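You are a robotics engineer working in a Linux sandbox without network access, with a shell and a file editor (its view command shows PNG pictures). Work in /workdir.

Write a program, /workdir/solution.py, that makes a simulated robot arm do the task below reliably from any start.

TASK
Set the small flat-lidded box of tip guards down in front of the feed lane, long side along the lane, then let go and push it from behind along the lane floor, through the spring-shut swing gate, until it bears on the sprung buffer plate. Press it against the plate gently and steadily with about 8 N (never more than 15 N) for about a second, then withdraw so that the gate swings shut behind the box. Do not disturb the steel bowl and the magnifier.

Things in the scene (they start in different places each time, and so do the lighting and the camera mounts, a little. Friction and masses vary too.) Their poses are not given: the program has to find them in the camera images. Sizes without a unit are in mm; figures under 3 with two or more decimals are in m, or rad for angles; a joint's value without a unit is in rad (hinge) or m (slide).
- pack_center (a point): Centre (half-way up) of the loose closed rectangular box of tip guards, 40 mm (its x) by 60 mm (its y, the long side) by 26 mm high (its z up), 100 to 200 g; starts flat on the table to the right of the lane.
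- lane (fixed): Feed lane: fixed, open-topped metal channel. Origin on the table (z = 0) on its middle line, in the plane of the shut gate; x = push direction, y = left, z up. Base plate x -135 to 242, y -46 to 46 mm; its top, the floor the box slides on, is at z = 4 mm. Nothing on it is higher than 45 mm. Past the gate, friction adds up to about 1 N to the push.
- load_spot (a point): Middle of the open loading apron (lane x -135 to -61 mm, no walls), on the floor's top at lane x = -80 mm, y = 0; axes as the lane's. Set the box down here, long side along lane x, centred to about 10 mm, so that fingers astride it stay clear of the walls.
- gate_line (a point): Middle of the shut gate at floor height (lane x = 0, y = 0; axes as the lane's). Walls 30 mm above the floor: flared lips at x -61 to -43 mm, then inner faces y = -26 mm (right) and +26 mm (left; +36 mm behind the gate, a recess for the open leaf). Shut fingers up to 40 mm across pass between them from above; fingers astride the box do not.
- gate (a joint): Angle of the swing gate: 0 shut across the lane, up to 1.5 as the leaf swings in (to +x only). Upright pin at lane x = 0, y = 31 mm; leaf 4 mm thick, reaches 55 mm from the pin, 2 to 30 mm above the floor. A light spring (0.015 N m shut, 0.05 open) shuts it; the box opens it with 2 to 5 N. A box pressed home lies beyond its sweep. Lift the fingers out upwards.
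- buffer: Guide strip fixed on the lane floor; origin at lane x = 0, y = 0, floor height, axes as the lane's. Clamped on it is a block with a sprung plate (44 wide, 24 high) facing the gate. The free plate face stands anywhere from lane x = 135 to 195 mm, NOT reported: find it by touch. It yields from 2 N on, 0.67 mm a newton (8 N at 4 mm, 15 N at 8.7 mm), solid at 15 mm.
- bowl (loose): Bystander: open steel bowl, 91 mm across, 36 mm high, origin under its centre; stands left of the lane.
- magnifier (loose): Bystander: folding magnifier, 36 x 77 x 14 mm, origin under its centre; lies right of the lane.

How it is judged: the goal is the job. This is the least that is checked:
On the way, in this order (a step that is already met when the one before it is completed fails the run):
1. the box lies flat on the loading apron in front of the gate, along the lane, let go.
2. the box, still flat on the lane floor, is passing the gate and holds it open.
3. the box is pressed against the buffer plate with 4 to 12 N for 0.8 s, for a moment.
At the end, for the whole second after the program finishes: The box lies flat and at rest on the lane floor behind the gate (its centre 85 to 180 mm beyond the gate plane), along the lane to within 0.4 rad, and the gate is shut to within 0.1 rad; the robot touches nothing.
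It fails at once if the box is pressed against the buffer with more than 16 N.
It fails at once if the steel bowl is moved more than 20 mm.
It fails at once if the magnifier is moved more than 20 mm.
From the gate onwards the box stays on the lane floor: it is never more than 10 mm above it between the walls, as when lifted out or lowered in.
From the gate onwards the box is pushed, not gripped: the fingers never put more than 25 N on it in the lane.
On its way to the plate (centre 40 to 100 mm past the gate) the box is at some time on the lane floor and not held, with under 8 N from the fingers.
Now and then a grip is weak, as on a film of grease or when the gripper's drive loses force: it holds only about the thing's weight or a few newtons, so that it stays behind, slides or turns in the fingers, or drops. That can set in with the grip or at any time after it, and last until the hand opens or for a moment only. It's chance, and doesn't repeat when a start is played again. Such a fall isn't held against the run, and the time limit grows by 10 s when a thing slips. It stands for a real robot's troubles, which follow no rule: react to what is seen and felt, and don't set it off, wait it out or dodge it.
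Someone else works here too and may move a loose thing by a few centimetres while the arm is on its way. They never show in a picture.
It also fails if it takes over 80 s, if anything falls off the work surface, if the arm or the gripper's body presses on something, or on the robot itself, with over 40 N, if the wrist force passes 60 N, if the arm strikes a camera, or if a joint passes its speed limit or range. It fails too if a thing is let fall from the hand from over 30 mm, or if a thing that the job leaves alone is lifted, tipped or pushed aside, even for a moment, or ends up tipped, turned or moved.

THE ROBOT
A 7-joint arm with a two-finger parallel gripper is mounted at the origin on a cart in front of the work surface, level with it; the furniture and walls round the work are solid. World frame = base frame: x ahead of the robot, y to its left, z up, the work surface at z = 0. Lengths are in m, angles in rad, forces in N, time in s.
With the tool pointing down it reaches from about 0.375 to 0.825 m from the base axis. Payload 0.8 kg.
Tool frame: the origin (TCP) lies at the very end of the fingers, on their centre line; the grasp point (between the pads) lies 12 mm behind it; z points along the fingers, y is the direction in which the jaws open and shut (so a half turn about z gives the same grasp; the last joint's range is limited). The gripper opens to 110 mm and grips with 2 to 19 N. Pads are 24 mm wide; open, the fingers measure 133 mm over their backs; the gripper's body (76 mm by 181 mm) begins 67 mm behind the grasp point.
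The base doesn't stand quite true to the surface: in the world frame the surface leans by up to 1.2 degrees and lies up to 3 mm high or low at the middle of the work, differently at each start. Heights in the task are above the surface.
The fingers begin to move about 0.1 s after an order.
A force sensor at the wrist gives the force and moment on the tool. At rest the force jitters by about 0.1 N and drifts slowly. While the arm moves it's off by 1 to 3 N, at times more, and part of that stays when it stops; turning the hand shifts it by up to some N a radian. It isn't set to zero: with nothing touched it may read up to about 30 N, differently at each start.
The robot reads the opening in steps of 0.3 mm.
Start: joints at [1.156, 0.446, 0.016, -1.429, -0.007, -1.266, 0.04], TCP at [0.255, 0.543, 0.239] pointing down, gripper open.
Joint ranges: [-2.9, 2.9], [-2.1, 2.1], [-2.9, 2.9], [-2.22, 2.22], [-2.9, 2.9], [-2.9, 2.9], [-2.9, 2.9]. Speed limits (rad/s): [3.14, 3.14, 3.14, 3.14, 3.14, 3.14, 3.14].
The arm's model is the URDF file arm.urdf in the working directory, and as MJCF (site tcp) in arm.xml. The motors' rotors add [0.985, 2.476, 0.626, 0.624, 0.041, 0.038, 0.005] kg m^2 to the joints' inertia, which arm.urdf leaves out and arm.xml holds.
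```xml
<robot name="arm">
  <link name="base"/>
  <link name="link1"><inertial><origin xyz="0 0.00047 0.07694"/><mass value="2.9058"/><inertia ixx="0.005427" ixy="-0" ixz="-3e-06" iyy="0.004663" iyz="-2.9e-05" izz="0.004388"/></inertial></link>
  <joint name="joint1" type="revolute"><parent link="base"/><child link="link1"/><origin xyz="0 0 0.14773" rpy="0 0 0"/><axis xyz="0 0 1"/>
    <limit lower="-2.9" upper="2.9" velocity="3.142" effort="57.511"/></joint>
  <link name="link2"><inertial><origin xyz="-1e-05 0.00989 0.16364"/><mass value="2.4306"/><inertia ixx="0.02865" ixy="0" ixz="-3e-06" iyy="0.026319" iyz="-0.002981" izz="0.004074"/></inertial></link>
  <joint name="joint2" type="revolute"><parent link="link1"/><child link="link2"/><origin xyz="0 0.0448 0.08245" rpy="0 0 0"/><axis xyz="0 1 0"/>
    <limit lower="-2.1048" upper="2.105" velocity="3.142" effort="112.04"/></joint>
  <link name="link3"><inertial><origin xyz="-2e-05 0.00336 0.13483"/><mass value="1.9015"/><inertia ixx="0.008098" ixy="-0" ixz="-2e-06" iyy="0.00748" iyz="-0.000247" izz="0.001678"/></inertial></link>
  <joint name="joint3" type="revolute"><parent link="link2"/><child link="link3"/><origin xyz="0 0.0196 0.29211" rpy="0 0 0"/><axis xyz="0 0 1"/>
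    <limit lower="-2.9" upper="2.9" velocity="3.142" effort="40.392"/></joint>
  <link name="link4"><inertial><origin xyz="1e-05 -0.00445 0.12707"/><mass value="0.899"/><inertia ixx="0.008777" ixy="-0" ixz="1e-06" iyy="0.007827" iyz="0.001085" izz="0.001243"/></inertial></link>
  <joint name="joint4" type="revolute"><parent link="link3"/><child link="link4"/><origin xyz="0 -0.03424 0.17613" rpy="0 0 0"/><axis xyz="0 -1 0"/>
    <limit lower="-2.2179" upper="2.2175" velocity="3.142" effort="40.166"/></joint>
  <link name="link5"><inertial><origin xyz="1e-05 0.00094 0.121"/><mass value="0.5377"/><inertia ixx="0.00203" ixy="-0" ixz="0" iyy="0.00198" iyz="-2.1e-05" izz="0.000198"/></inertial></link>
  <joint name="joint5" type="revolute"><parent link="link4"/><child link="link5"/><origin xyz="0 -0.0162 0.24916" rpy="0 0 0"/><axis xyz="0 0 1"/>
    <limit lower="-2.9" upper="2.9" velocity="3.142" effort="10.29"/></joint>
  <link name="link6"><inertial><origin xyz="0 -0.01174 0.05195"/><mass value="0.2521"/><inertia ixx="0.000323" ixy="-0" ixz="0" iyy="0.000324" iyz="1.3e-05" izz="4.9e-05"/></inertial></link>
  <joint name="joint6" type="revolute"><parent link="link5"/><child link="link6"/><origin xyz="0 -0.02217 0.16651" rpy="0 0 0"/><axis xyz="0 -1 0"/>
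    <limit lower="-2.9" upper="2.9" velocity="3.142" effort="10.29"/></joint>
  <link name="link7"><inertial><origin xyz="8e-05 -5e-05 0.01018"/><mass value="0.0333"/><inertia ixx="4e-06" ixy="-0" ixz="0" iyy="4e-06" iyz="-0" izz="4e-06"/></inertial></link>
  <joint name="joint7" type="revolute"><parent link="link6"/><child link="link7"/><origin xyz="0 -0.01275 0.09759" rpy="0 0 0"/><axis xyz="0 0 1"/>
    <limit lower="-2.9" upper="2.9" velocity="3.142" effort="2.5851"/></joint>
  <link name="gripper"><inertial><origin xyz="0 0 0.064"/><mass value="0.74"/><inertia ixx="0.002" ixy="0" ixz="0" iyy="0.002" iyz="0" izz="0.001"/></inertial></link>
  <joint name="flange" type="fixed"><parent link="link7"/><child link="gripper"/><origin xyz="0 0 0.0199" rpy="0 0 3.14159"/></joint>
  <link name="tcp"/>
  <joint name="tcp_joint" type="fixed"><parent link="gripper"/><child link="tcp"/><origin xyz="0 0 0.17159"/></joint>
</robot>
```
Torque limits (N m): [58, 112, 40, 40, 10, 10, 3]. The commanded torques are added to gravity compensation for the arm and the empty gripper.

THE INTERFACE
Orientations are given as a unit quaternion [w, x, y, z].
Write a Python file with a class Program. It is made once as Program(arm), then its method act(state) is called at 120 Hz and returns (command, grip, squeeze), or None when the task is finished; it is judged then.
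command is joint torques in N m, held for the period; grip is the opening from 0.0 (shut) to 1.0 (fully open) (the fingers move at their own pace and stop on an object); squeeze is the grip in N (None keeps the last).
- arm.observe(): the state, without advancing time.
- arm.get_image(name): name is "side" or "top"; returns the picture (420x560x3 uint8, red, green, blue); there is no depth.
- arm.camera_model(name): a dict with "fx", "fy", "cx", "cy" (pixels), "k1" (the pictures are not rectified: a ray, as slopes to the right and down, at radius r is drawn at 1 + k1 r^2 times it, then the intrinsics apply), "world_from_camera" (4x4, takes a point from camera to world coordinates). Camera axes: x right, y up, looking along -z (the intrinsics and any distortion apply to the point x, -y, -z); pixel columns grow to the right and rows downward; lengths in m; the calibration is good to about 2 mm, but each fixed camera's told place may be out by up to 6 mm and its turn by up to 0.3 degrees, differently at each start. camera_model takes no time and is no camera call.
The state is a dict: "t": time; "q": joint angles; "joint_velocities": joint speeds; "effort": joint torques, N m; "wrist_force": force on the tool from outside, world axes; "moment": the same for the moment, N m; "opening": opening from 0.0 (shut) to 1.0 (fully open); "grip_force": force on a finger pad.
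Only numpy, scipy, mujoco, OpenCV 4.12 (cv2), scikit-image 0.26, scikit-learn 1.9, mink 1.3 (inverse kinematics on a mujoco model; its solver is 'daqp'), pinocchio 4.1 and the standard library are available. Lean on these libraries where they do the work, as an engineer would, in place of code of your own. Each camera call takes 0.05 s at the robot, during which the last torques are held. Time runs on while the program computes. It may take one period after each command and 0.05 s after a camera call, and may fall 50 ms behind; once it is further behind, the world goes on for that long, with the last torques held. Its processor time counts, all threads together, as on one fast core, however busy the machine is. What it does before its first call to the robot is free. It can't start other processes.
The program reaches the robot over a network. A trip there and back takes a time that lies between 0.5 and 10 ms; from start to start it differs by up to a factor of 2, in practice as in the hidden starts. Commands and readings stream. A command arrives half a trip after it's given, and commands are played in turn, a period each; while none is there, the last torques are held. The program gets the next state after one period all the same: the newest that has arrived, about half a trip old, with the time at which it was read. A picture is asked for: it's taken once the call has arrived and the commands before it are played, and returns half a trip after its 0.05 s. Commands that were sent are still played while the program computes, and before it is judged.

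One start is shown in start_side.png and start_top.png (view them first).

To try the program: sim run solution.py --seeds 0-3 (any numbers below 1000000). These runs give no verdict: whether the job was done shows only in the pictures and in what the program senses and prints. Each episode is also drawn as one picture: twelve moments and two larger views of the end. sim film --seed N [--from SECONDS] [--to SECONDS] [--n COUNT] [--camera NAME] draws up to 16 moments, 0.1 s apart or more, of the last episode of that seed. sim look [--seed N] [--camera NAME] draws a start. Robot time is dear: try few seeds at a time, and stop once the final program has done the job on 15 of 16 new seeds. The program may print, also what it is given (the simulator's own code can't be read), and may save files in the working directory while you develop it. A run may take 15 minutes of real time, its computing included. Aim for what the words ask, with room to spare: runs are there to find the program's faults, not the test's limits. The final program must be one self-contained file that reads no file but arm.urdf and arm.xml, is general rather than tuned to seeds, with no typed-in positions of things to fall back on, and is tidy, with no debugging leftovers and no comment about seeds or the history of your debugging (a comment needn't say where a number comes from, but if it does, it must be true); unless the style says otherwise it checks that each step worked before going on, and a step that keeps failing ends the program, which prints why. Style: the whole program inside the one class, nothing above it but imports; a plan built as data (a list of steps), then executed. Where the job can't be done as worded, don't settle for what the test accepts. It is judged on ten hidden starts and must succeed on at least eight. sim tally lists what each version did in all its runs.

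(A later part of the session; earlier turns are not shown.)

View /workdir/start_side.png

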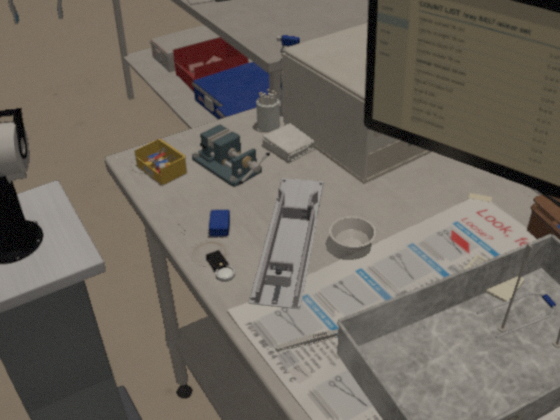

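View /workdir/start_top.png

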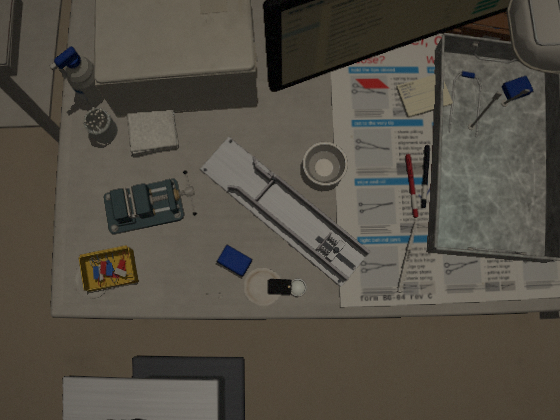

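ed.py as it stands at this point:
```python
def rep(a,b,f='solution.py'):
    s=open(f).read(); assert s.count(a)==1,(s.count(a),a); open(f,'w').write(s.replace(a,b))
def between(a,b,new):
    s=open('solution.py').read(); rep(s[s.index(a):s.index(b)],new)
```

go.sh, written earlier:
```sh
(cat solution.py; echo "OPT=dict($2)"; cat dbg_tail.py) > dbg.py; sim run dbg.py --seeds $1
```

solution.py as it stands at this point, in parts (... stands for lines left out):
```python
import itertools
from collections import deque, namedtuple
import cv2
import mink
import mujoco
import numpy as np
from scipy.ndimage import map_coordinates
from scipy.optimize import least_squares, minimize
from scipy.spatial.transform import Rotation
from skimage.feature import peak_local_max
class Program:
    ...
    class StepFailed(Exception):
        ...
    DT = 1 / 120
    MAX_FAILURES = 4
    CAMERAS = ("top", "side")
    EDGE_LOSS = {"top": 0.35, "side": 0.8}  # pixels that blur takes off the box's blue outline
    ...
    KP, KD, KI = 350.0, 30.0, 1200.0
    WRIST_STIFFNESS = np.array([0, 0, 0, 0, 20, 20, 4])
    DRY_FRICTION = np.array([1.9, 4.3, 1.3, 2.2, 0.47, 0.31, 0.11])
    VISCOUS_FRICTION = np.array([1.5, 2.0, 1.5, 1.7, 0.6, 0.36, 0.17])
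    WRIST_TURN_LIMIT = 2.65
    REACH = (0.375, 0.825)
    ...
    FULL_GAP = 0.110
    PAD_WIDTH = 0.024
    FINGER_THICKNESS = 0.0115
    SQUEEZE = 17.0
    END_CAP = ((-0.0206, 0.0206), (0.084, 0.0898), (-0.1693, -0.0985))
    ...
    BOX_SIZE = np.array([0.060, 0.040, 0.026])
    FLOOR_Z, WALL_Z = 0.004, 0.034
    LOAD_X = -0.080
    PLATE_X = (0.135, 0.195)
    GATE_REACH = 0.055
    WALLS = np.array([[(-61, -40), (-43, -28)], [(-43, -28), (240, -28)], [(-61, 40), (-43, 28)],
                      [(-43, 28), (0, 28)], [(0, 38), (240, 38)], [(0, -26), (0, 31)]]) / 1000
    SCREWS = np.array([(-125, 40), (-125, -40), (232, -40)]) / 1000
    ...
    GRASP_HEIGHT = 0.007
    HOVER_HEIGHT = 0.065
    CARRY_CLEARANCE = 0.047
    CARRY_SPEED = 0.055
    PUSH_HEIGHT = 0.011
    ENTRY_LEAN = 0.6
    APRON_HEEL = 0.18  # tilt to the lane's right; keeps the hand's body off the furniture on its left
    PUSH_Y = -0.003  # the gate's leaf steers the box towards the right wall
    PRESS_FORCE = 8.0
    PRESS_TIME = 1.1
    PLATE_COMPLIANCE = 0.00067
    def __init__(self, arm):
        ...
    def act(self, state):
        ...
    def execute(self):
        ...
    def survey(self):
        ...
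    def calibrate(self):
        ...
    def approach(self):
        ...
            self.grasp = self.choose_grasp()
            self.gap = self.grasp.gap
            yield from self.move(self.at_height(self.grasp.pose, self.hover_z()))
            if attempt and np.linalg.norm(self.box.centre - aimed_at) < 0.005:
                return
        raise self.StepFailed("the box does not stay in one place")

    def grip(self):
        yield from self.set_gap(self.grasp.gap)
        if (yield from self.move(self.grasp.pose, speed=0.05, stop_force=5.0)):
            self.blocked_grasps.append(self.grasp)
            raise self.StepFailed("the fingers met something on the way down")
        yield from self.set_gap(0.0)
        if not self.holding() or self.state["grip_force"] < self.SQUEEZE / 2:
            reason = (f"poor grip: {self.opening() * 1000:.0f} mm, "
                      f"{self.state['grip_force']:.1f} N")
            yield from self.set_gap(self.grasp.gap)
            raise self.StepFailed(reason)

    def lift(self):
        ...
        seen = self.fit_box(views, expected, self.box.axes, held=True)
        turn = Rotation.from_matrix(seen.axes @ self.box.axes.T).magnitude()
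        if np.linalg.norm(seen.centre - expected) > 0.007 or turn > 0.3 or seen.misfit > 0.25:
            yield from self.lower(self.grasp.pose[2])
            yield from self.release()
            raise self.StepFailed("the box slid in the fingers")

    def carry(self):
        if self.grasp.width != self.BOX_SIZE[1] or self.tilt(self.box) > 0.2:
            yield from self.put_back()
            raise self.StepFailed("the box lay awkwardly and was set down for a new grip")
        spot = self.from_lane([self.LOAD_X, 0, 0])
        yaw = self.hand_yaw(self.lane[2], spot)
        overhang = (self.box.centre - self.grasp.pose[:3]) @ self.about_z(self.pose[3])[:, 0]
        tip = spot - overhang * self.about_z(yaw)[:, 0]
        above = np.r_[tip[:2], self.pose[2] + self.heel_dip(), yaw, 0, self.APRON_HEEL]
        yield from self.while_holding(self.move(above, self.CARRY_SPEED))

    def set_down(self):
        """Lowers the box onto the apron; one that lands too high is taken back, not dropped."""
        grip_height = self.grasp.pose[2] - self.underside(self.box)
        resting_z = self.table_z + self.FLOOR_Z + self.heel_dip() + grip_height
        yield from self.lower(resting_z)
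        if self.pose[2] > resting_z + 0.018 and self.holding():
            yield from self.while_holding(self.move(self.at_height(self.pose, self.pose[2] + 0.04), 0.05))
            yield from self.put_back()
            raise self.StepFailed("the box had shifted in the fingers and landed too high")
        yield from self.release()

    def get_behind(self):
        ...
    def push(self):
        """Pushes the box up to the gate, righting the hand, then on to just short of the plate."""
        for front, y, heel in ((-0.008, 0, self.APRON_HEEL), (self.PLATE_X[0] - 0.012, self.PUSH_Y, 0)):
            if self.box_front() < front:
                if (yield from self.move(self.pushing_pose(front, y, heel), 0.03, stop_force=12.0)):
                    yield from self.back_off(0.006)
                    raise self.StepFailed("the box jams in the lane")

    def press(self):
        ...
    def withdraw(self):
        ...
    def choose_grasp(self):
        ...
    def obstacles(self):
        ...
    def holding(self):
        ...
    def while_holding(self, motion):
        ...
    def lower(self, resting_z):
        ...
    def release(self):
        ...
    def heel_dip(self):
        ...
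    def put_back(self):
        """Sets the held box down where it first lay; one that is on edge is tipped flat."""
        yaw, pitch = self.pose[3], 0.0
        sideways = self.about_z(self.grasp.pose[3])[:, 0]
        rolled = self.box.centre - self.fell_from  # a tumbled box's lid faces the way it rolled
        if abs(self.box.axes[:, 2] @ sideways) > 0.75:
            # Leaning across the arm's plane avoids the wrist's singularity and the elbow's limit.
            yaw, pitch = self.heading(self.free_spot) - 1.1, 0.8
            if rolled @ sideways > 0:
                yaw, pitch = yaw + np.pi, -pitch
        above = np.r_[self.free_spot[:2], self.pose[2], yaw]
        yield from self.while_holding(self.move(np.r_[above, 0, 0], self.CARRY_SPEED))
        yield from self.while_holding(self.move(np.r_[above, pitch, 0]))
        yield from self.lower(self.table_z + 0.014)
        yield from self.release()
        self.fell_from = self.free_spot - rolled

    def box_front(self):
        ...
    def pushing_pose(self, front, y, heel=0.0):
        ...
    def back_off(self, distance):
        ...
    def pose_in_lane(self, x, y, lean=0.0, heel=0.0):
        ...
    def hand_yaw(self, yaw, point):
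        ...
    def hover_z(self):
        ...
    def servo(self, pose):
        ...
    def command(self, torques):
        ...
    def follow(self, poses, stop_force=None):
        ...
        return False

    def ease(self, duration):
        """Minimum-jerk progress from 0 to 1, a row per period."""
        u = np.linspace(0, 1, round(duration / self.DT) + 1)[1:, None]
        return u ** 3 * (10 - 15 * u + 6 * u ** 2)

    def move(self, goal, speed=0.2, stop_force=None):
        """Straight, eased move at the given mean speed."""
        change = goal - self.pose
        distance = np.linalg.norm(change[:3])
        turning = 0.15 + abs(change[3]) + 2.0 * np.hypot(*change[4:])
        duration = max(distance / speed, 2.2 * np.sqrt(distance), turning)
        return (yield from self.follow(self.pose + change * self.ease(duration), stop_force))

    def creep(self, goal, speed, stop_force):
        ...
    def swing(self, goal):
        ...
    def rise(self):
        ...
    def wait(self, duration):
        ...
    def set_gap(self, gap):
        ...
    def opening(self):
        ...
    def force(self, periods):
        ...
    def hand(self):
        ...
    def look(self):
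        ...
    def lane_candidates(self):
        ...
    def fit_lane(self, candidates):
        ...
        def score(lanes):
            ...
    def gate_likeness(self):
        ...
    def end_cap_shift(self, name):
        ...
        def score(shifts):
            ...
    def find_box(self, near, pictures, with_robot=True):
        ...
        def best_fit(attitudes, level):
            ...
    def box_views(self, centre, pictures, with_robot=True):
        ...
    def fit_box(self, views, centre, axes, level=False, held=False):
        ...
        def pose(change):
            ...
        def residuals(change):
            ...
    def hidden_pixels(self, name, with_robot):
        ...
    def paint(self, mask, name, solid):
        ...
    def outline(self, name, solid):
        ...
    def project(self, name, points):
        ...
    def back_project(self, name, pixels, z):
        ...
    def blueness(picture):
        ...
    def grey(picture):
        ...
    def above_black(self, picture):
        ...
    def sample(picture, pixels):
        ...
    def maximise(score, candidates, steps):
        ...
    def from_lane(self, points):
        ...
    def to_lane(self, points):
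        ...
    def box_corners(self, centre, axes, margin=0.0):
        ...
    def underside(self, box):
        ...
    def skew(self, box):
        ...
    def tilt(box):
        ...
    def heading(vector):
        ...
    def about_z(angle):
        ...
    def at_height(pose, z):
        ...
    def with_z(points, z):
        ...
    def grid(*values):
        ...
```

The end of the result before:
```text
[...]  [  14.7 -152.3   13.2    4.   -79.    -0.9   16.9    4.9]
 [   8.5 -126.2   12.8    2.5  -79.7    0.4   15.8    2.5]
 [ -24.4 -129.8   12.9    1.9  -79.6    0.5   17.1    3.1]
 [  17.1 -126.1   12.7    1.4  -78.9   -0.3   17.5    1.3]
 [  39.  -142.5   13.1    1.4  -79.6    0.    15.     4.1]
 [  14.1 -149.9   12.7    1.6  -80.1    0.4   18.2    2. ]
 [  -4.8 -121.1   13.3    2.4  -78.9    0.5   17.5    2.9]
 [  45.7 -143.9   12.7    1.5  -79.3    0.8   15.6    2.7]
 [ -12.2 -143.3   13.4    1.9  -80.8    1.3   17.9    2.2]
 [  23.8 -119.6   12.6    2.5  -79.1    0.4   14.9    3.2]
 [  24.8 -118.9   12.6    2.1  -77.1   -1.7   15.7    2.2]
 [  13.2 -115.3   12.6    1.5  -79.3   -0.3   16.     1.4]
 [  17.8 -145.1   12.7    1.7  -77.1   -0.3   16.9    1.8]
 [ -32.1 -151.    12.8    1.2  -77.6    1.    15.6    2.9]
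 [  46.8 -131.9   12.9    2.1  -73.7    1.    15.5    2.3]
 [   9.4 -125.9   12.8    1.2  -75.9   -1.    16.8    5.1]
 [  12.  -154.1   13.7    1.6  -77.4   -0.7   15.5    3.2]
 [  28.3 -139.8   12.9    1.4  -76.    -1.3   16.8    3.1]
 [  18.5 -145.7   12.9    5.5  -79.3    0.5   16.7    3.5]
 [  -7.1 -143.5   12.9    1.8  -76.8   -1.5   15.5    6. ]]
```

```bash
cd /workdir; python - <<'E'
from ed import *
rep('''    def move(self, goal, speed=0.2, stop_force=None):
        """Straight, eased move at the given mean speed."""''','''    def move(self, goal, speed=0.2, stop_force=None, towards=None):
        """Eased move at the given mean speed: straight, or bowed sideways towards a point."""''')
rep("""        return (yield from self.follow(self.pose + change * self.ease(duration), stop_force))""","""        progress = self.ease(duration)
        poses = self.pose + change * progress
        if towards is not None:
            poses[:, :2] += progress * (1 - progress) * (2 * towards[:2] - self.pose[:2] - goal[:2])
        return (yield from self.follow(poses, stop_force))""")
rep("""        yield from self.while_holding(self.move(above, self.CARRY_SPEED))""","""        beside_lane = self.to_lane(self.box.centre)[1] < -0.06
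        mouth = self.from_lane([-0.01, -0.06, 0]) if beside_lane else None
        yield from self.while_holding(self.move(above, self.CARRY_SPEED, towards=mouth))""")
rep("    def carry(self):\n",'''    def carry(self):\n        """Brings the box over the apron, curving in by the lane's mouth to miss things beside it."""\n''')
rep("    def grip(self):\n",'''    def grip(self):\n        """Lowers the fingers astride the box, closes them and checks the width and the force."""\n''')
rep("            yield from self.while_holding(self.move(self.at_height(self.pose, self.pose[2] + 0.04), 0.05))\n","")
rep("""        above = np.r_[self.free_spot[:2], self.pose[2], yaw]
""","""        yield from self.while_holding(self.move(self.at_height(self.pose, self.pose[2] + 0.03), 0.05))
        above = np.r_[self.free_spot[:2], self.pose[2], yaw]
""")
rep("Pushes the box up to the gate, righting the hand, then on to just short of the plate.","Pushes the box through the gate to just short of the plate, righting the hand on the way.")
E
cat solution.py; awk 'length>112' solution.py
```

```bash
cd /workdir; sh go.sh 12 | grep -v drawn;  sh go.sh 12 drop=-.05,dur=.6 | grep -v drawn
```

```text
import itertools
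from collections import deque, namedtuple

import cv2
import mink
import mujoco
import numpy as np
from scipy.ndimage import map_coordinates
from scipy.optimize import least_squares, minimize
from scipy.spatial.transform import Rotation
from skimage.feature import peak_local_max


class Program:
    """Sets the box on the apron, pushes it through the gate and presses it on the buffer.

    Units are m, rad, N and s. A hand pose is [x, y, z, yaw, pitch, heel]: the fingertips' place,
    the heading of the tool's x axis, and the hand's tilts along and across that heading. Steps and
    motions are generators that yield one command per control period.
    """

    class StepFailed(Exception):
        pass

    Step = namedtuple("Step", "name action resume_at")
    Box = namedtuple("Box", "centre axes misfit")  # axes: columns along length, width, height
    Grasp = namedtuple("Grasp", "pose width gap")

    DT = 1 / 120
    MAX_FAILURES = 4
    CAMERAS = ("top", "side")
    EDGE_LOSS = {"top": 0.35, "side": 0.8}  # pixels that blur takes off the box's blue outline

    # Joint servo. The gains are per unit inertia; the light wrist joints get extra stiffness.
    KP, KD, KI = 350.0, 30.0, 1200.0
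    WRIST_STIFFNESS = np.array([0, 0, 0, 0, 20, 20, 4])
    DRY_FRICTION = np.array([1.9, 4.3, 1.3, 2.2, 0.47, 0.31, 0.11])
    VISCOUS_FRICTION = np.array([1.5, 2.0, 1.5, 1.7, 0.6, 0.36, 0.17])
    WRIST_TURN_LIMIT = 2.65
    REACH = (0.375, 0.825)

    # Hand. END_CAP holds the tool-frame extents of the black plate on each end of its body.
    FULL_GAP = 0.110
    PAD_WIDTH = 0.024
    FINGER_THICKNESS = 0.0115
    SQUEEZE = 17.0
    END_CAP = ((-0.0206, 0.0206), (0.084, 0.0898), (-0.1693, -0.0985))

    # Box and lane. Lane features are (x, y) in the lane's frame.
    BOX_SIZE = np.array([0.060, 0.040, 0.026])
    FLOOR_Z, WALL_Z = 0.004, 0.034
    LOAD_X = -0.080
    PLATE_X = (0.135, 0.195)
    GATE_REACH = 0.055
    WALLS = np.array([[(-61, -40), (-43, -28)], [(-43, -28), (240, -28)], [(-61, 40), (-43, 28)],
                      [(-43, 28), (0, 28)], [(0, 38), (240, 38)], [(0, -26), (0, 31)]]) / 1000
    SCREWS = np.array([(-125, 40), (-125, -40), (232, -40)]) / 1000

    # The job.
    GRASP_HEIGHT = 0.007
    HOVER_HEIGHT = 0.065
    CARRY_CLEARANCE = 0.047
    CARRY_SPEED = 0.055
    PUSH_HEIGHT = 0.011
    ENTRY_LEAN = 0.6
    APRON_HEEL = 0.18  # tilt to the lane's right; keeps the hand's body off the furniture on its left
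    PUSH_Y = -0.003  # the gate's leaf steers the box towards the right wall
    PRESS_FORCE = 8.0
    PRESS_TIME = 1.1
    PLATE_COMPLIANCE = 0.00067

    def __init__(self, arm):
        cv2.setNumThreads(1)
        self.arm = arm
        self.model = mujoco.MjModel.from_xml_path("arm.xml")
        self.model.opt.gravity[:] = 0  # the robot compensates gravity itself
        self.data = mujoco.MjData(self.model)
        self.reference = mink.Configuration(self.model)
        self.hand_task = mink.FrameTask("tcp", "site", position_cost=1.0, orientation_cost=0.3)
        self.elbow_task = mink.PostureTask(self.model, [0, 0, 0.02, 0, 0, 0, 0], gain=0.05)
        self.speeds = np.zeros(7)
        self.error_sum = np.zeros(7)
        self.forces = deque(maxlen=135)
        self.gap = self.FULL_GAP
        self.state = self.pose = self.cameras = self.pictures = self.first_pictures = None
        self.home = self.lane = self.box = self.free_spot = self.fell_from = self.grasp = None
        self.table_z = 0.0
        self.blocked_grasps = []
        self.plan = [
            self.Step("survey", self.survey, resume_at="survey"),
            self.Step("calibrate", self.calibrate, resume_at="calibrate"),
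            self.Step("approach", self.approach, resume_at="approach"),
            self.Step("grip", self.grip, resume_at="approach"),
            self.Step("lift", self.lift, resume_at="approach"),
            self.Step("carry", self.carry, resume_at="approach"),
            self.Step("set down", self.set_down, resume_at="approach"),
            self.Step("get behind", self.get_behind, resume_at="approach"),
            self.Step("push", self.push, resume_at="push"),
            self.Step("press", self.press, resume_at="press"),
            self.Step("withdraw", self.withdraw, resume_at="withdraw"),
        ]
        self.commands = self.execute()

    def act(self, state):
        self.state = state
        self.forces.append(np.array(state["wrist_force"]))
        return next(self.commands, None)

    def execute(self):
        """Runs the plan; after a failure it goes on at the failed step's resume_at."""
        self.reference.update(self.state["q"])
        self.elbow_task.set_target(self.state["q"])
        tip, axes = self.hand()
        self.home = self.pose = np.r_[tip, self.heading(axes[:, 0]), 0, 0]
        for _ in range(3):  # settles the reference on the exactly upright pose
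            self.servo(self.pose)
        names = [step.name for step in self.plan]
        failures = dict.fromkeys(names, 0)
        index = 0
        while index < len(self.plan):
            step = self.plan[index]
            try:
                yield from step.action()
                index += 1
            except self.StepFailed as reason:
                print(f"{self.state['t']:.1f} s: '{step.name}' failed: {reason}")
                failures[step.name] += 1
                if failures[step.name] == self.MAX_FAILURES:
                    print(f"Giving up: '{step.name}' keeps failing.")
                    yield from self.rise()
                    return
                index = names.index(step.resume_at)
        print("Done.")

    # ---------------------------------------------------------------- steps

    def survey(self):
        """Takes pictures while the arm is out of the cameras' way and finds the lane in them."""
        self.cameras = {name: dict(self.arm.camera_model(name)) for name in self.CAMERAS}
        yield from self.look()
        self.first_pictures = self.pictures
        self.lane = self.fit_lane(self.lane_candidates())

    def calibrate(self):
        """Corrects both cameras by where they see the hand, then locates the lane and the box."""
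        spot = self.from_lane([0.03, -0.03, 0.09])
        sights = [camera["world_from_camera"][:2, 3] - spot[:2] for camera in self.cameras.values()]
        between = sum(sight / np.linalg.norm(sight) for sight in sights)
        yaw = self.hand_yaw(self.heading(between) + np.pi / 2, spot)
        yield from self.swing(np.r_[spot, yaw, 0, 0])
        yield from self.look()
        for name, camera in self.cameras.items():
            shift = self.end_cap_shift(name)
            camera["cx"] += shift[0]
            camera["cy"] += shift[1]
        self.lane = self.fit_lane(self.lane_candidates())
        self.box = self.find_box(spot, self.first_pictures, with_robot=False)
        self.table_z = self.underside(self.box)
        self.free_spot = self.fell_from = self.box.centre

    def approach(self):
        """Hovers over the box until a fresh look finds it where the hand is aimed."""
        yield from self.rise()
        for attempt in range(5):
            aimed_at = self.box.centre
            yield from self.look()
            self.box = self.find_box(aimed_at, self.pictures)
            self.grasp = self.choose_grasp()
            self.gap = self.grasp.gap
            yield from self.move(self.at_height(self.grasp.pose, self.hover_z()))
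            if attempt and np.linalg.norm(self.box.centre - aimed_at) < 0.005:
                return
        raise self.StepFailed("the box does not stay in one place")

    def grip(self):
        """Lowers the fingers astride the box, closes them and checks the width and the force."""
        yield from self.set_gap(self.grasp.gap)
        if (yield from self.move(self.grasp.pose, speed=0.05, stop_force=5.0)):
            self.blocked_grasps.append(self.grasp)
            raise self.StepFailed("the fingers met something on the way down")
        yield from self.set_gap(0.0)
        if not self.holding() or self.state["grip_force"] < self.SQUEEZE / 2:
            reason = (f"poor grip: {self.opening() * 1000:.0f} mm, "
                      f"{self.state['grip_force']:.1f} N")
            yield from self.set_gap(self.grasp.gap)
            raise self.StepFailed(reason)

    def lift(self):
        """Lifts the box clear of the walls; puts it back if it slides in the fingers."""
        height = self.table_z + self.CARRY_CLEARANCE - self.underside(self.box)
        yield from self.while_holding(self.move(self.at_height(self.pose, self.pose[2] + height), 0.07))
        yield from self.look()
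        expected = self.box.centre + [0, 0, height]
        views = self.box_views(expected, self.pictures)
        if sum(share.sum() for _, _, share in views) < 120:  # the fingers hide too much to judge
            return
        seen = self.fit_box(views, expected, self.box.axes, held=True)
        turn = Rotation.from_matrix(seen.axes @ self.box.axes.T).magnitude()
        if np.linalg.norm(seen.centre - expected) > 0.007 or turn > 0.3 or seen.misfit > 0.25:
            yield from self.lower(self.grasp.pose[2])
            yield from self.release()
            raise self.StepFailed("the box slid in the fingers")

    def carry(self):
        """Brings the box over the apron, curving in by the lane's mouth to miss things beside it."""
        if self.grasp.width != self.BOX_SIZE[1] or self.tilt(self.box) > 0.2:
            yield from self.put_back()
            raise self.StepFailed("the box lay awkwardly and was set down for a new grip")
        spot = self.from_lane([self.LOAD_X, 0, 0])
        yaw = self.hand_yaw(self.lane[2], spot)
        overhang = (self.box.centre - self.grasp.pose[:3]) @ self.about_z(self.pose[3])[:, 0]
        tip = spot - overhang * self.about_z(yaw)[:, 0]
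        above = np.r_[tip[:2], self.pose[2] + self.heel_dip(), yaw, 0, self.APRON_HEEL]
        beside_lane = self.to_lane(self.box.centre)[1] < -0.06
        mouth = self.from_lane([-0.01, -0.06, 0]) if beside_lane else None
        yield from self.while_holding(self.move(above, self.CARRY_SPEED, towards=mouth))

    def set_down(self):
        """Lowers the box onto the apron; one that lands too high is taken back, not dropped."""
        grip_height = self.grasp.pose[2] - self.underside(self.box)
        resting_z = self.table_z + self.FLOOR_Z + self.heel_dip() + grip_height
        yield from self.lower(resting_z)
        if self.pose[2] > resting_z + 0.018 and self.holding():
            yield from self.put_back()
            raise self.StepFailed("the box had shifted in the fingers and landed too high")
        yield from self.release()

    def get_behind(self):
        """Checks how the box lies on the apron, then slides the shut fingers down behind it.

        The hand leans forward over the box, so that its body stays above the apron and clear of
        whatever stands behind it.
        """
        yield from self.rise()
        yield from self.set_gap(0.0)
        yield from self.look()
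        self.box = self.find_box(self.box.centre, self.pictures)
        x, y, _ = self.to_lane(self.box.centre)
        if (abs(x - self.LOAD_X) > 0.012 or abs(y) > 0.008 or self.skew(self.box) > 0.2
                or self.tilt(self.box) > 0.2):
            raise self.StepFailed("the box does not lie flat and straight on the loading spot")
        slope = np.tan(self.ENTRY_LEAN)
        tip_z = self.underside(self.box) + self.PUSH_HEIGHT
        tip_x = (x - self.BOX_SIZE[0] / 2 - 0.006 - self.PAD_WIDTH / 2 / np.cos(self.ENTRY_LEAN)
                 - slope * (self.BOX_SIZE[2] - self.PUSH_HEIGHT))
        tilts = self.ENTRY_LEAN, self.APRON_HEEL / 2
        yield from self.move(self.pose_in_lane(tip_x + slope * (self.pose[2] - tip_z), y, *tilts))
        low = self.at_height(self.pose_in_lane(tip_x, y, *tilts), tip_z)
        if (yield from self.move(low, speed=0.04, stop_force=5.0)):
            raise self.StepFailed("the fingers met something on the way down")

    def push(self):
        """Pushes the box through the gate to just short of the plate, righting the hand on the way."""
        for front, y, heel in ((-0.008, 0, self.APRON_HEEL), (self.PLATE_X[0] - 0.012, self.PUSH_Y, 0)):
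            if self.box_front() < front:
                if (yield from self.move(self.pushing_pose(front, y, heel), 0.03, stop_force=12.0)):
                    yield from self.back_off(0.006)
                    raise self.StepFailed("the box jams in the lane")

    def press(self):
        """Feels for the plate, holds the force against it and backs clear of the box."""
        ahead = self.about_z(self.lane[2])[:, 0]
        farthest = self.pushing_pose(self.PLATE_X[1] + 0.012, self.PUSH_Y)
        if not (yield from self.creep(farthest, 0.014, stop_force=4.5)):
            raise self.StepFailed("the plate was not felt")
        # The reading just before the contact holds both the sensor's offset and the friction.
        zero = np.median(list(self.forces)[-135:-45], axis=0)
        touched_at = self.hand()[0]
        steady = []
        for _ in range(round(5.0 / self.DT)):
            load = zero - self.force(6)
            force = load @ ahead
            shortfall = self.PRESS_FORCE - force
            steady = steady + [force] if abs(shortfall) < (2.0 if steady else 0.7) else []
            if len(steady) * self.DT >= self.PRESS_TIME or force > 12.0:
                break
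            speed = np.clip(4.0 * shortfall * self.PLATE_COMPLIANCE, -0.008, 0.008)
            # Giving way to cross loads keeps them from adding floor and wall friction.
            give_way = np.clip(-0.001 * (load - ahead * force), -0.002, 0.002)
            yield self.servo(self.pose + np.r_[ahead * speed + give_way, 0, 0, 0] * self.DT)
        travel = (self.hand()[0] - touched_at) @ ahead
        yield from self.back_off(0.010)
        if len(steady) * self.DT < self.PRESS_TIME:
            raise self.StepFailed("the force on the plate did not settle")
        if travel < self.PLATE_COMPLIANCE:
            raise self.StepFailed("what stops the box does not yield like the plate")
        print(f"Pressed with {np.mean(steady):.1f} N for {len(steady) * self.DT:.1f} s.")
        if (zero - self.force(30)) @ ahead > 1.5:  # rising now would tip the box
            yield from self.back_off(0.004)

    def withdraw(self):
        """Lifts the fingers out, returns to the start and checks the box and the gate."""
        yield from self.rise()
        yield from self.move(self.at_height(self.pose_in_lane(0.08, -0.06), self.home[2]))
        yield from self.swing(self.home)
        yield from self.look()
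        # The buffer hides part of the box from the side camera.
        self.box = self.find_box(self.from_lane([self.PLATE_X[0], 0, 0]), {"top": self.pictures["top"]})
        x, y, _ = self.to_lane(self.box.centre)
        if x - self.BOX_SIZE[0] / 2 < self.GATE_REACH or abs(y) > 0.02 or self.skew(self.box) > 0.4:
< truncated lines 301-524 >
...n

    def opening(self):
        return self.state["opening"] * self.FULL_GAP

    def force(self, periods):
        return np.mean(list(self.forces)[-periods:], axis=0)

    def hand(self):
        """Measured fingertip position and tool axes."""
        self.data.qpos[:] = self.state["q"]
        mujoco.mj_kinematics(self.model, self.data)
        site = self.data.site("tcp")
        return site.xpos.copy(), site.xmat.reshape(3, 3).copy()

    # --------------------------------------------------------------- vision

    def look(self):
        """Takes both pictures. With zero torque held, friction keeps the arm still meanwhile."""
        if self.pictures is not None:
            yield from self.wait(0.1)
        yield self.command(np.zeros(7))
        self.pictures = {name: self.arm.get_image(name) for name in self.CAMERAS}

    def lane_candidates(self):
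        """Lane poses (x, y, yaw) that put two of its screws on dark dots of the top picture."""
        picture = np.log(self.grey(self.first_pictures["top"]) + 10)
        ring = cv2.circle(np.zeros((7, 7), np.uint8), (3, 3), 3, 1)
        dots = peak_local_max(cv2.erode(picture, ring) - picture, 2, threshold_abs=0.04, num_peaks=400)
        dots = self.back_project("top", dots[:, ::-1], self.FLOOR_Z)[:, :2] @ [1, 1j]
        spans = dots - dots[:, None]
        candidates = []
        for first, second in itertools.combinations(self.SCREWS @ [1, 1j], 2):
            i, j = np.nonzero(np.abs(np.abs(spans) - abs(second - first)) < 0.005)
            for play in np.linspace(-0.0025, 0.0025, 7):
                yaw = np.angle(spans[i, j] / (second - first)) + play / abs(second - first)
                origin = (dots[i] + dots[j] - np.exp(1j * yaw) * (first + second)) / 2
                candidates.append(np.column_stack([origin.real, origin.imag, yaw]))
        candidates = np.vstack(candidates)
        distance = np.linalg.norm(candidates[:, :2], axis=1)
        return candidates[(distance > self.REACH[0]) & (distance < self.REACH[1])]

    def fit_lane(self, candidates):
        """The lane pose whose screws, guide strip and walls best match the top picture."""
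        picture = np.log(self.grey(self.first_pictures["top"]) + 10)
        screws = self.with_z(self.SCREWS, self.FLOOR_Z + 0.001)[:, None]
        strip = self.grid(np.linspace(0.143, 0.235, 16), [0], [self.FLOOR_Z])[:, None]
        wall_tops = self.grid(np.linspace(0.02, 0.22, 10), [-0.028, 0.038], [self.WALL_Z])[:, None]
        around = np.array([(0, 1, 0), (0, -1, 0), (1, 0, 0), (-1, 0, 0)])
        # Each mark: its weight, points that should be dark, and lighter points beside them.
        marks = [(0.5, screws, screws + 0.005 * around),
                 (0.3, strip + 0.003 * around[:2], strip + 0.007 * around[:2]),
                 (0.2, wall_tops - [0, 0.002, 0.015], wall_tops)]

        def score(lanes):
            turns = Rotation.from_euler("z", lanes[:, 2:]).inv().as_matrix()[:, None]
            origins = self.with_z(lanes[:, :2], 0)[:, None, None]
            total = 0
            for weight, *points in marks:
                dark, light = (self.sample(picture, self.project("top", origins + p @ turns)) for p in points)
                contrast = (light.min(axis=2) - dark.max(axis=2)).clip(0)
                total += weight * np.tanh(4 * contrast).mean(axis=1)
            return total

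        if len(candidates):
            lane, fit = self.maximise(score, candidates, [0.001, 0.001, 0.004])
            if fit > 0.55:
                return lane
        raise self.StepFailed("the lane is not seen")

    def gate_likeness(self):
        """Correlation of the top view of the gate line with the first one, when it was shut."""
        line = self.grid(np.linspace(-0.006, 0.010, 17), np.linspace(-0.018, 0.012, 12), [self.WALL_Z])
        pixels = self.project("top", self.from_lane(line))
        return np.corrcoef([self.sample(self.grey(pictures["top"]), pixels)
                            for pictures in (self.first_pictures, self.pictures)])[0, 1]

    def end_cap_shift(self, name):
        """Pixels by which the hand's nearer end cap is seen away from where it should be."""
        tip, axes = self.hand()
        side = np.sign((self.cameras[name]["world_from_camera"][:3, 3] - tip) @ axes[:, 1])
        corners, edges, normals = self.outline(name, tip + self.grid(*self.END_CAP) * [1, side, 1] @ axes.T)
        rim = corners + edges * np.linspace(0.1, 0.9, 12)[:, None, None]
        lengths = np.linalg.norm(edges, axis=1)
        picture = self.above_black(self.pictures[name])

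        def score(shifts):
            outside, inside, core = (self.sample(picture, rim + shifts[:, None, None] + depth * normals)
                                     for depth in (0.8, -0.8, -2.0))
            sharp_and_black = np.sqrt((outside - inside).clip(0)) - 0.05 * core
            return np.average(sharp_and_black.mean(axis=1), axis=1, weights=lengths)

        span = np.arange(-12.0, 12.1)
        shift, fit = self.maximise(score, self.grid(span, span), [0.5, 0.5])
        if fit < 2.5:
            raise self.StepFailed(f"the {name} camera does not see the hand")
        return shift

    def find_box(self, near, pictures, with_robot=True):
        """Fits the box to the best blue patch near a point: lying flat, or else in any attitude."""
        patches = []
        for name, picture in pictures.items():
            blue = cv2.morphologyEx(np.uint8(self.blueness(picture) > 0.1), cv2.MORPH_OPEN, np.ones((3, 3)))
            _, _, stats, middles = cv2.connectedComponentsWithStats(blue)
            for area, pixel in zip(stats[1:, cv2.CC_STAT_AREA], middles[1:]):
                point = self.back_project(name, [pixel], self.table_z + 0.018)[0]
                distance = np.linalg.norm(point[:2] - near[:2])
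                if 80 < area < 1200 and distance < 0.25:
                    patches.append((area / (0.1 + distance), *point))
        if not patches:
            raise self.StepFailed("the box is not seen")
        centre = np.array(max(patches)[1:])
        views = self.box_views(centre, pictures, with_robot)
        ground = self.table_z + self.FLOOR_Z * (abs(self.to_lane(centre)[1]) < 0.046)

        def best_fit(attitudes, level):
            fits = []
            for yaw, (pitch, roll) in itertools.product(self.lane[2] + np.radians([0, 60, 120]), attitudes):
                axes = Rotation.from_euler("ZYX", [yaw, pitch, roll]).as_matrix()
                start = np.r_[centre[:2], ground + np.abs(axes[2]) @ self.BOX_SIZE / 2]
                fits.append(self.fit_box(views, start, axes, level))
            return min(fits, key=lambda box: box.misfit)

        on_edge = [(0, np.pi / 2), (np.pi / 2, 0)]
        leaning = [(0.6, 0), (-0.6, 0), (0, 0.6), (0, -0.6)]
        box = best_fit([(0, 0)], level=True)
        for attitudes, level in ((on_edge, True), (leaning + on_edge, False)):
            if box.misfit > 0.08:
                tumbled = best_fit(attitudes, level)
                if tumbled.misfit < 0.6 * box.misfit and self.tilt(tumbled) > 0.2:
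                    box = tumbled
        if box.misfit > 0.35:
            raise self.StepFailed("nothing in view has the shape of the box")
        return box

    def box_views(self, centre, pictures, with_robot=True):
        """For each camera: its name, the unhidden pixels round a point, the box's share of each."""
        views = []
        span = np.arange(-28, 29)
        for name, picture in pictures.items():
            pixels = self.grid(span, span) + np.round(self.project(name, centre))
            pixels = pixels[self.sample(self.hidden_pixels(name, with_robot), pixels) == 0]
            blueness = self.sample(self.blueness(picture), pixels)
            blue = blueness > 0.1
            if 30 < blue.sum() < len(blue):
                ground, full = np.percentile(blueness[~blue], 80), np.median(blueness[blue])
                share = ((blueness - ground) / (full - ground) - 0.08) / 0.3
                views.append((name, pixels, share.clip(0, 1)))
        return views

    def fit_box(self, views, centre, axes, level=False, held=False):
        """Adjusts a box pose until its silhouettes cover the blue pixels.

        Where only one camera sees it, depth comes from a weak pull: a held box stays between the
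        fingers, and a loose one keeps its underside's height.
        """
        pull = np.array([0.5, 0.5, 0.2] if held else [0.01, 0.01, 0.8])
        ground = self.box_corners(centre, axes)[:, 2].min()

        def pose(change):
            turn = np.r_[0, 0, change[3]] if level else change[3:]
            return centre + change[:3] / 1000, Rotation.from_rotvec(turn / 30).as_matrix() @ axes

        def residuals(change):
            solid = self.box_corners(*pose(change))
            parts = [pull * np.r_[change[:2], 1000 * (solid[:, 2].min() - ground)]]
            for name, pixels, blue in views:
                corners, _, normals = self.outline(name, solid)
                outside = (normals @ pixels.T - (corners * normals).sum(axis=1)[:, None]).max(axis=0)
                parts.append(0.5 - 0.5 * np.tanh((outside + self.EDGE_LOSS[name]) / 0.7) - blue)
            return np.concatenate(parts)

        fit = least_squares(residuals, np.zeros(4 if level else 6), x_scale=5.0, ftol=3e-3, max_nfev=25)
        blue_area = sum(blue.sum() for _, _, blue in views)
        return self.Box(*pose(fit.x), (2 * fit.cost + 1) / (blue_area + 1))

    def hidden_pixels(self, name, with_robot):
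        """Mask of where the lane's walls, and the robot if asked, could hide the box."""
        mask = np.zeros(self.pictures[name].shape[:2], np.uint8)
        for wall in self.WALLS:
            slab = self.with_z(wall, 0)[:, None] + self.grid([-0.002, 0.002], [-0.002, 0.002], [self.FLOOR_Z, self.WALL_Z + 0.002])
            self.paint(mask, name, self.from_lane(slab.reshape(-1, 3)))
        if with_robot:
            tip, axes = self.hand()
            finger = self.opening() / 2 + np.array([-0.001, 0.015])
            body = ([-0.026, 0.026], [-0.094, 0.094], [-0.172, -0.078])
            bracket = ([-0.068, 0], [-0.018, 0.018], [-0.130, -0.078])
            fingers = [([-0.015, 0.015], sign * finger, [-0.085, 0.001]) for sign in (1, -1)]
            for extents in (body, bracket, *fingers):
                self.paint(mask, name, tip + self.grid(*extents) @ axes.T)
            for link, radius in ((3, 0.06), (4, 0.055), (5, 0.045), (6, 0.035)):
                ends = self.data.xpos[link:link + 2, None]
                self.paint(mask, name, (ends + self.grid(*[(-radius, radius)] * 3)).reshape(-1, 3))
        return mask

    def paint(self, mask, name, solid):
        cv2.fillConvexPoly(mask, np.int32(np.round(self.outline(name, solid)[0])), 255)

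    def outline(self, name, solid):
        """Corners, edges and outward normals of a convex solid's silhouette."""
        pixels = self.project(name, solid)
        corners = pixels[cv2.convexHull(np.float32(pixels), returnPoints=False)[:, 0]]
        edges = np.roll(corners, -1, axis=0) - corners
        return corners, edges, edges[:, ::-1] * [1, -1] / np.linalg.norm(edges, axis=1)[:, None]

    def project(self, name, points):
        camera = self.cameras[name]
        frame = camera["world_from_camera"]
        local = (points - frame[:3, 3]) @ frame[:3, :3]
        slopes = local[..., :2] / local[..., 2:] * [-1, 1]
        # Capped so that points far outside the picture do not fold back into it.
        stretch = 1 + camera["k1"] * np.minimum((slopes ** 2).sum(axis=-1, keepdims=True), 1.0)
        return slopes * stretch * [camera["fx"], camera["fy"]] + [camera["cx"], camera["cy"]]

    def back_project(self, name, pixels, z):
        """The points at height z that are drawn at the pixels."""
        camera = self.cameras[name]
        frame = camera["world_from_camera"]
        matrix = np.array([[camera["fx"], 0, camera["cx"]], [0, camera["fy"], camera["cy"]], [0, 0, 1]])
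        slopes = cv2.undistortPoints(np.array(pixels, float)[:, None], matrix, np.r_[camera["k1"], 0, 0, 0])
        rays = self.with_z(slopes[:, 0] * [1, -1], -1) @ frame[:3, :3].T
        return frame[:3, 3] + rays * (z - frame[2, 3]) / rays[:, 2:]

    @staticmethod
    def blueness(picture):
        """Excess of blue over green, which is much the same in light and shade."""
        _, green, blue = cv2.split(cv2.GaussianBlur(np.float32(picture), (0, 0), 0.5))
        return (blue - green) / (blue + green + 10)

    @staticmethod
    def grey(picture):
        return cv2.GaussianBlur(np.float32(picture).mean(axis=2), (0, 0), 0.6)

    def above_black(self, picture):
        """Brightness over the picture's own black, which haze can raise."""
        grey = self.grey(picture)
        return grey - np.percentile(grey[::4, ::4], 1)

    @staticmethod
    def sample(picture, pixels):
        return map_coordinates(picture, [pixels[..., 1], pixels[..., 0]], order=1, mode="nearest")

    @staticmethod
    def maximise(score, candidates, steps):
        """The best of the candidate rows, polished by a simplex search, and its score."""
        best = candidates[np.argmax(score(candidates))]
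        simplex = np.vstack([best, best + np.diag(steps)])
        fit = minimize(lambda row: -score(row[None])[0], best, method="Nelder-Mead",
                       options={"initial_simplex": simplex, "maxfev": 60})
        return fit.x, -fit.fun

    # ------------------------------------------------------------- geometry

    def from_lane(self, points):
        return np.asarray(points) @ self.about_z(self.lane[2]).T + np.r_[self.lane[:2], self.table_z]

    def to_lane(self, points):
        return (points - np.r_[self.lane[:2], self.table_z]) @ self.about_z(self.lane[2])

    def box_corners(self, centre, axes, margin=0.0):
        return centre + self.grid(*[(-1, 1)] * 3) * (self.BOX_SIZE / 2 + margin) @ axes.T

    def underside(self, box):
        return box.centre[2] - np.abs(box.axes[2]) @ self.BOX_SIZE / 2

    def skew(self, box):
        return np.arcsin(abs(np.sin(self.heading(box.axes[:, 0]) - self.lane[2])))

    @staticmethod
    def tilt(box):
        return np.arccos(min(abs(box.axes[2, 2]), 1.0))

    @staticmethod
    def heading(vector):
        return np.arctan2(vector[1], vector[0])

    @staticmethod
    def about_z(angle):
        return Rotation.from_euler("z", angle).as_matrix()

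    @staticmethod
    def at_height(pose, z):
        return np.r_[pose[:2], z, pose[3:]]

    @staticmethod
    def with_z(points, z):
        return np.insert(points, 2, z, axis=-1)

    @staticmethod
    def grid(*values):
        """Every combination of the values, one to a row."""
        return np.array(list(itertools.product(*values)), float)
            slab = self.with_z(wall, 0)[:, None] + self.grid([-0.002, 0.002], [-0.002, 0.002], [self.FLOOR_Z, self.WALL_Z + 0.002])
```

```text
seed 12: ran (36.9 s, 0.88 s of it while the program computed)
  peaks (forces smoothed over 0.04 s; joint_speed as a share of its limit): {'wrist_N': 9.17, 'joint_speed': 0.59}
  printed:
    top [-1.9  0.4] 7.4 side [-3.7  0.1] 5.9 3.5 calibrate [  -1.6 -149.6   12.3] skew 0.07 tilt 0.00 mis 0.022
    lane [ 0.521  -0.2231 -2.2614] table -0.7
    4.2 approach [  -0.7 -150.3   12.7] skew 0.06 tilt 0.00 mis 0.034
    5.8 approach [  -1.4 -150.    12.6] skew 0.08 tilt 0.00 mis 0.029
    grip 40.1 17.0 gap 0.06 [  -1.4 -150.     6.6]
    8.5 held d=[-0.6  0.1 -1.5] [  -1.1 -150.5   58.5] skew 0.08 tilt 0.01 mis 0.013
    set [-80.1   0.1  18.6]
    15.1 get behind [-81.8   0.1  18.4] skew 0.01 tilt 0.00 mis 0.053
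    Pressed with 8.2 N for 1.1 s.
    front at press 169.8
    35.5 withdraw [132.9  -5.9  17. ] skew 0.01 tilt 0.00 mis 0.011
    The box lies 133 mm beyond the shut gate.
    Done.
    data/r_200456.pkl gate 1.00
1 run
seed 12: ran (47.15 s, 2.65 s of it while the program computed)
  peaks (forces smoothed over 0.04 s; joint_speed as a share of its limit): {'wrist_N': 2.48, 'joint_speed': 0.59}
  printed:
    top [-1.9  0.4] 7.4 side [-3.7  0. ] 5.9 3.5 calibrate [  -1.7 -149.6   12.1] skew 0.07 tilt 0.00 mis 0.021
    lane [ 0.5208 -0.2231 -2.2616] table -0.9
    4.2 approach [  -0.7 -150.2   12.7] skew 0.06 tilt 0.00 mis 0.033
    5.8 approach [  -1.6 -149.9   12.5] skew 0.07 tilt 0.00 mis 0.028
    grip 40.1 17.0 gap 0.06 [  -1.6 -149.9    6.5]
    8.4 held d=[-0.6  0.1 -1.4] [  -1.3 -150.5   58.6] skew 0.09 tilt 0.01 mis 0.013
    11.2 s: 'carry' failed: the box slipped out of the fingers
    11.5 approach [-48.4  10.1  24.4] skew 0.38 tilt 1.57 mis 0.046
    13.6 approach [-65.5   7.2  17. ] skew 0.07 tilt 0.00 mis 0.056
    15.2 approach [-48.2  11.2  24.8] skew 0.40 tilt 1.57 mis 0.049
    17.0 approach [-65.4   7.2  17. ] skew 0.07 tilt 0.00 mis 0.053
    18.7 approach [-48.2  11.1  24.8] skew 0.40 tilt 1.57 mis 0.049
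    20.3 s: 'approach' failed: the box does not stay in one place
    20.4 approach [-65.6   7.1  17. ] skew 0.07 tilt 0.00 mis 0.053
    22.1 approach [-48.1  11.2  24.8] skew 0.40 tilt 1.57 mis 0.046
    23.9 approach [-65.5   7.1  17. ] skew 0.07 tilt 0.00 mis 0.052
    25.5 approach [-48.1  11.2  24.8] skew 0.40 tilt 1.57 mis 0.050
    27.3 approach [-65.6   7.1  17. ] skew 0.07 tilt 0.00 mis 0.054
    28.8 s: 'approach' failed: the box does not stay in one place
    28.9 approach [-48.2  11.2  24.8] skew 0.40 tilt 1.57 mis 0.048
    30.7 approach [-65.7   7.1  17. ] skew 0.07 tilt 0.00 mis 0.054
    32.3 approach [-48.1  11.2  24.8] skew 0.40 tilt 1.57 mis 0.049
    34.1 approach [-65.4   7.2  17. ] skew 0.07 tilt 0.00 mis 0.052
    35.7 approach [-48.2  11.2  24.8] skew 0.40 tilt 1.57 mis 0.047
    37.4 s: 'approach' failed: the box does not stay in one place
    37.5 approach [-65.6   7.1  17. ] skew 0.07 tilt 0.00 mis 0.054
    39.1 approach [-48.2  11.1  24.8] skew 0.40 tilt 1.57 mis 0.048
    40.9 approach [-65.7   7.1  17. ] skew 0.07 tilt 0.00 mis 0.053
    42.5 approach [-48.2  11.2  24.8] skew 0.40 tilt 1.57 mis 0.050
    44.3 approach [-65.6   7.1  17. ] skew 0.07 tilt 0.00 mis 0.051
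    45.8 s: 'approach' failed: the box does not stay in one place
    Giving up: 'approach' keeps failing.
    data/r_200456.pkl gate 0.20
1 run
```

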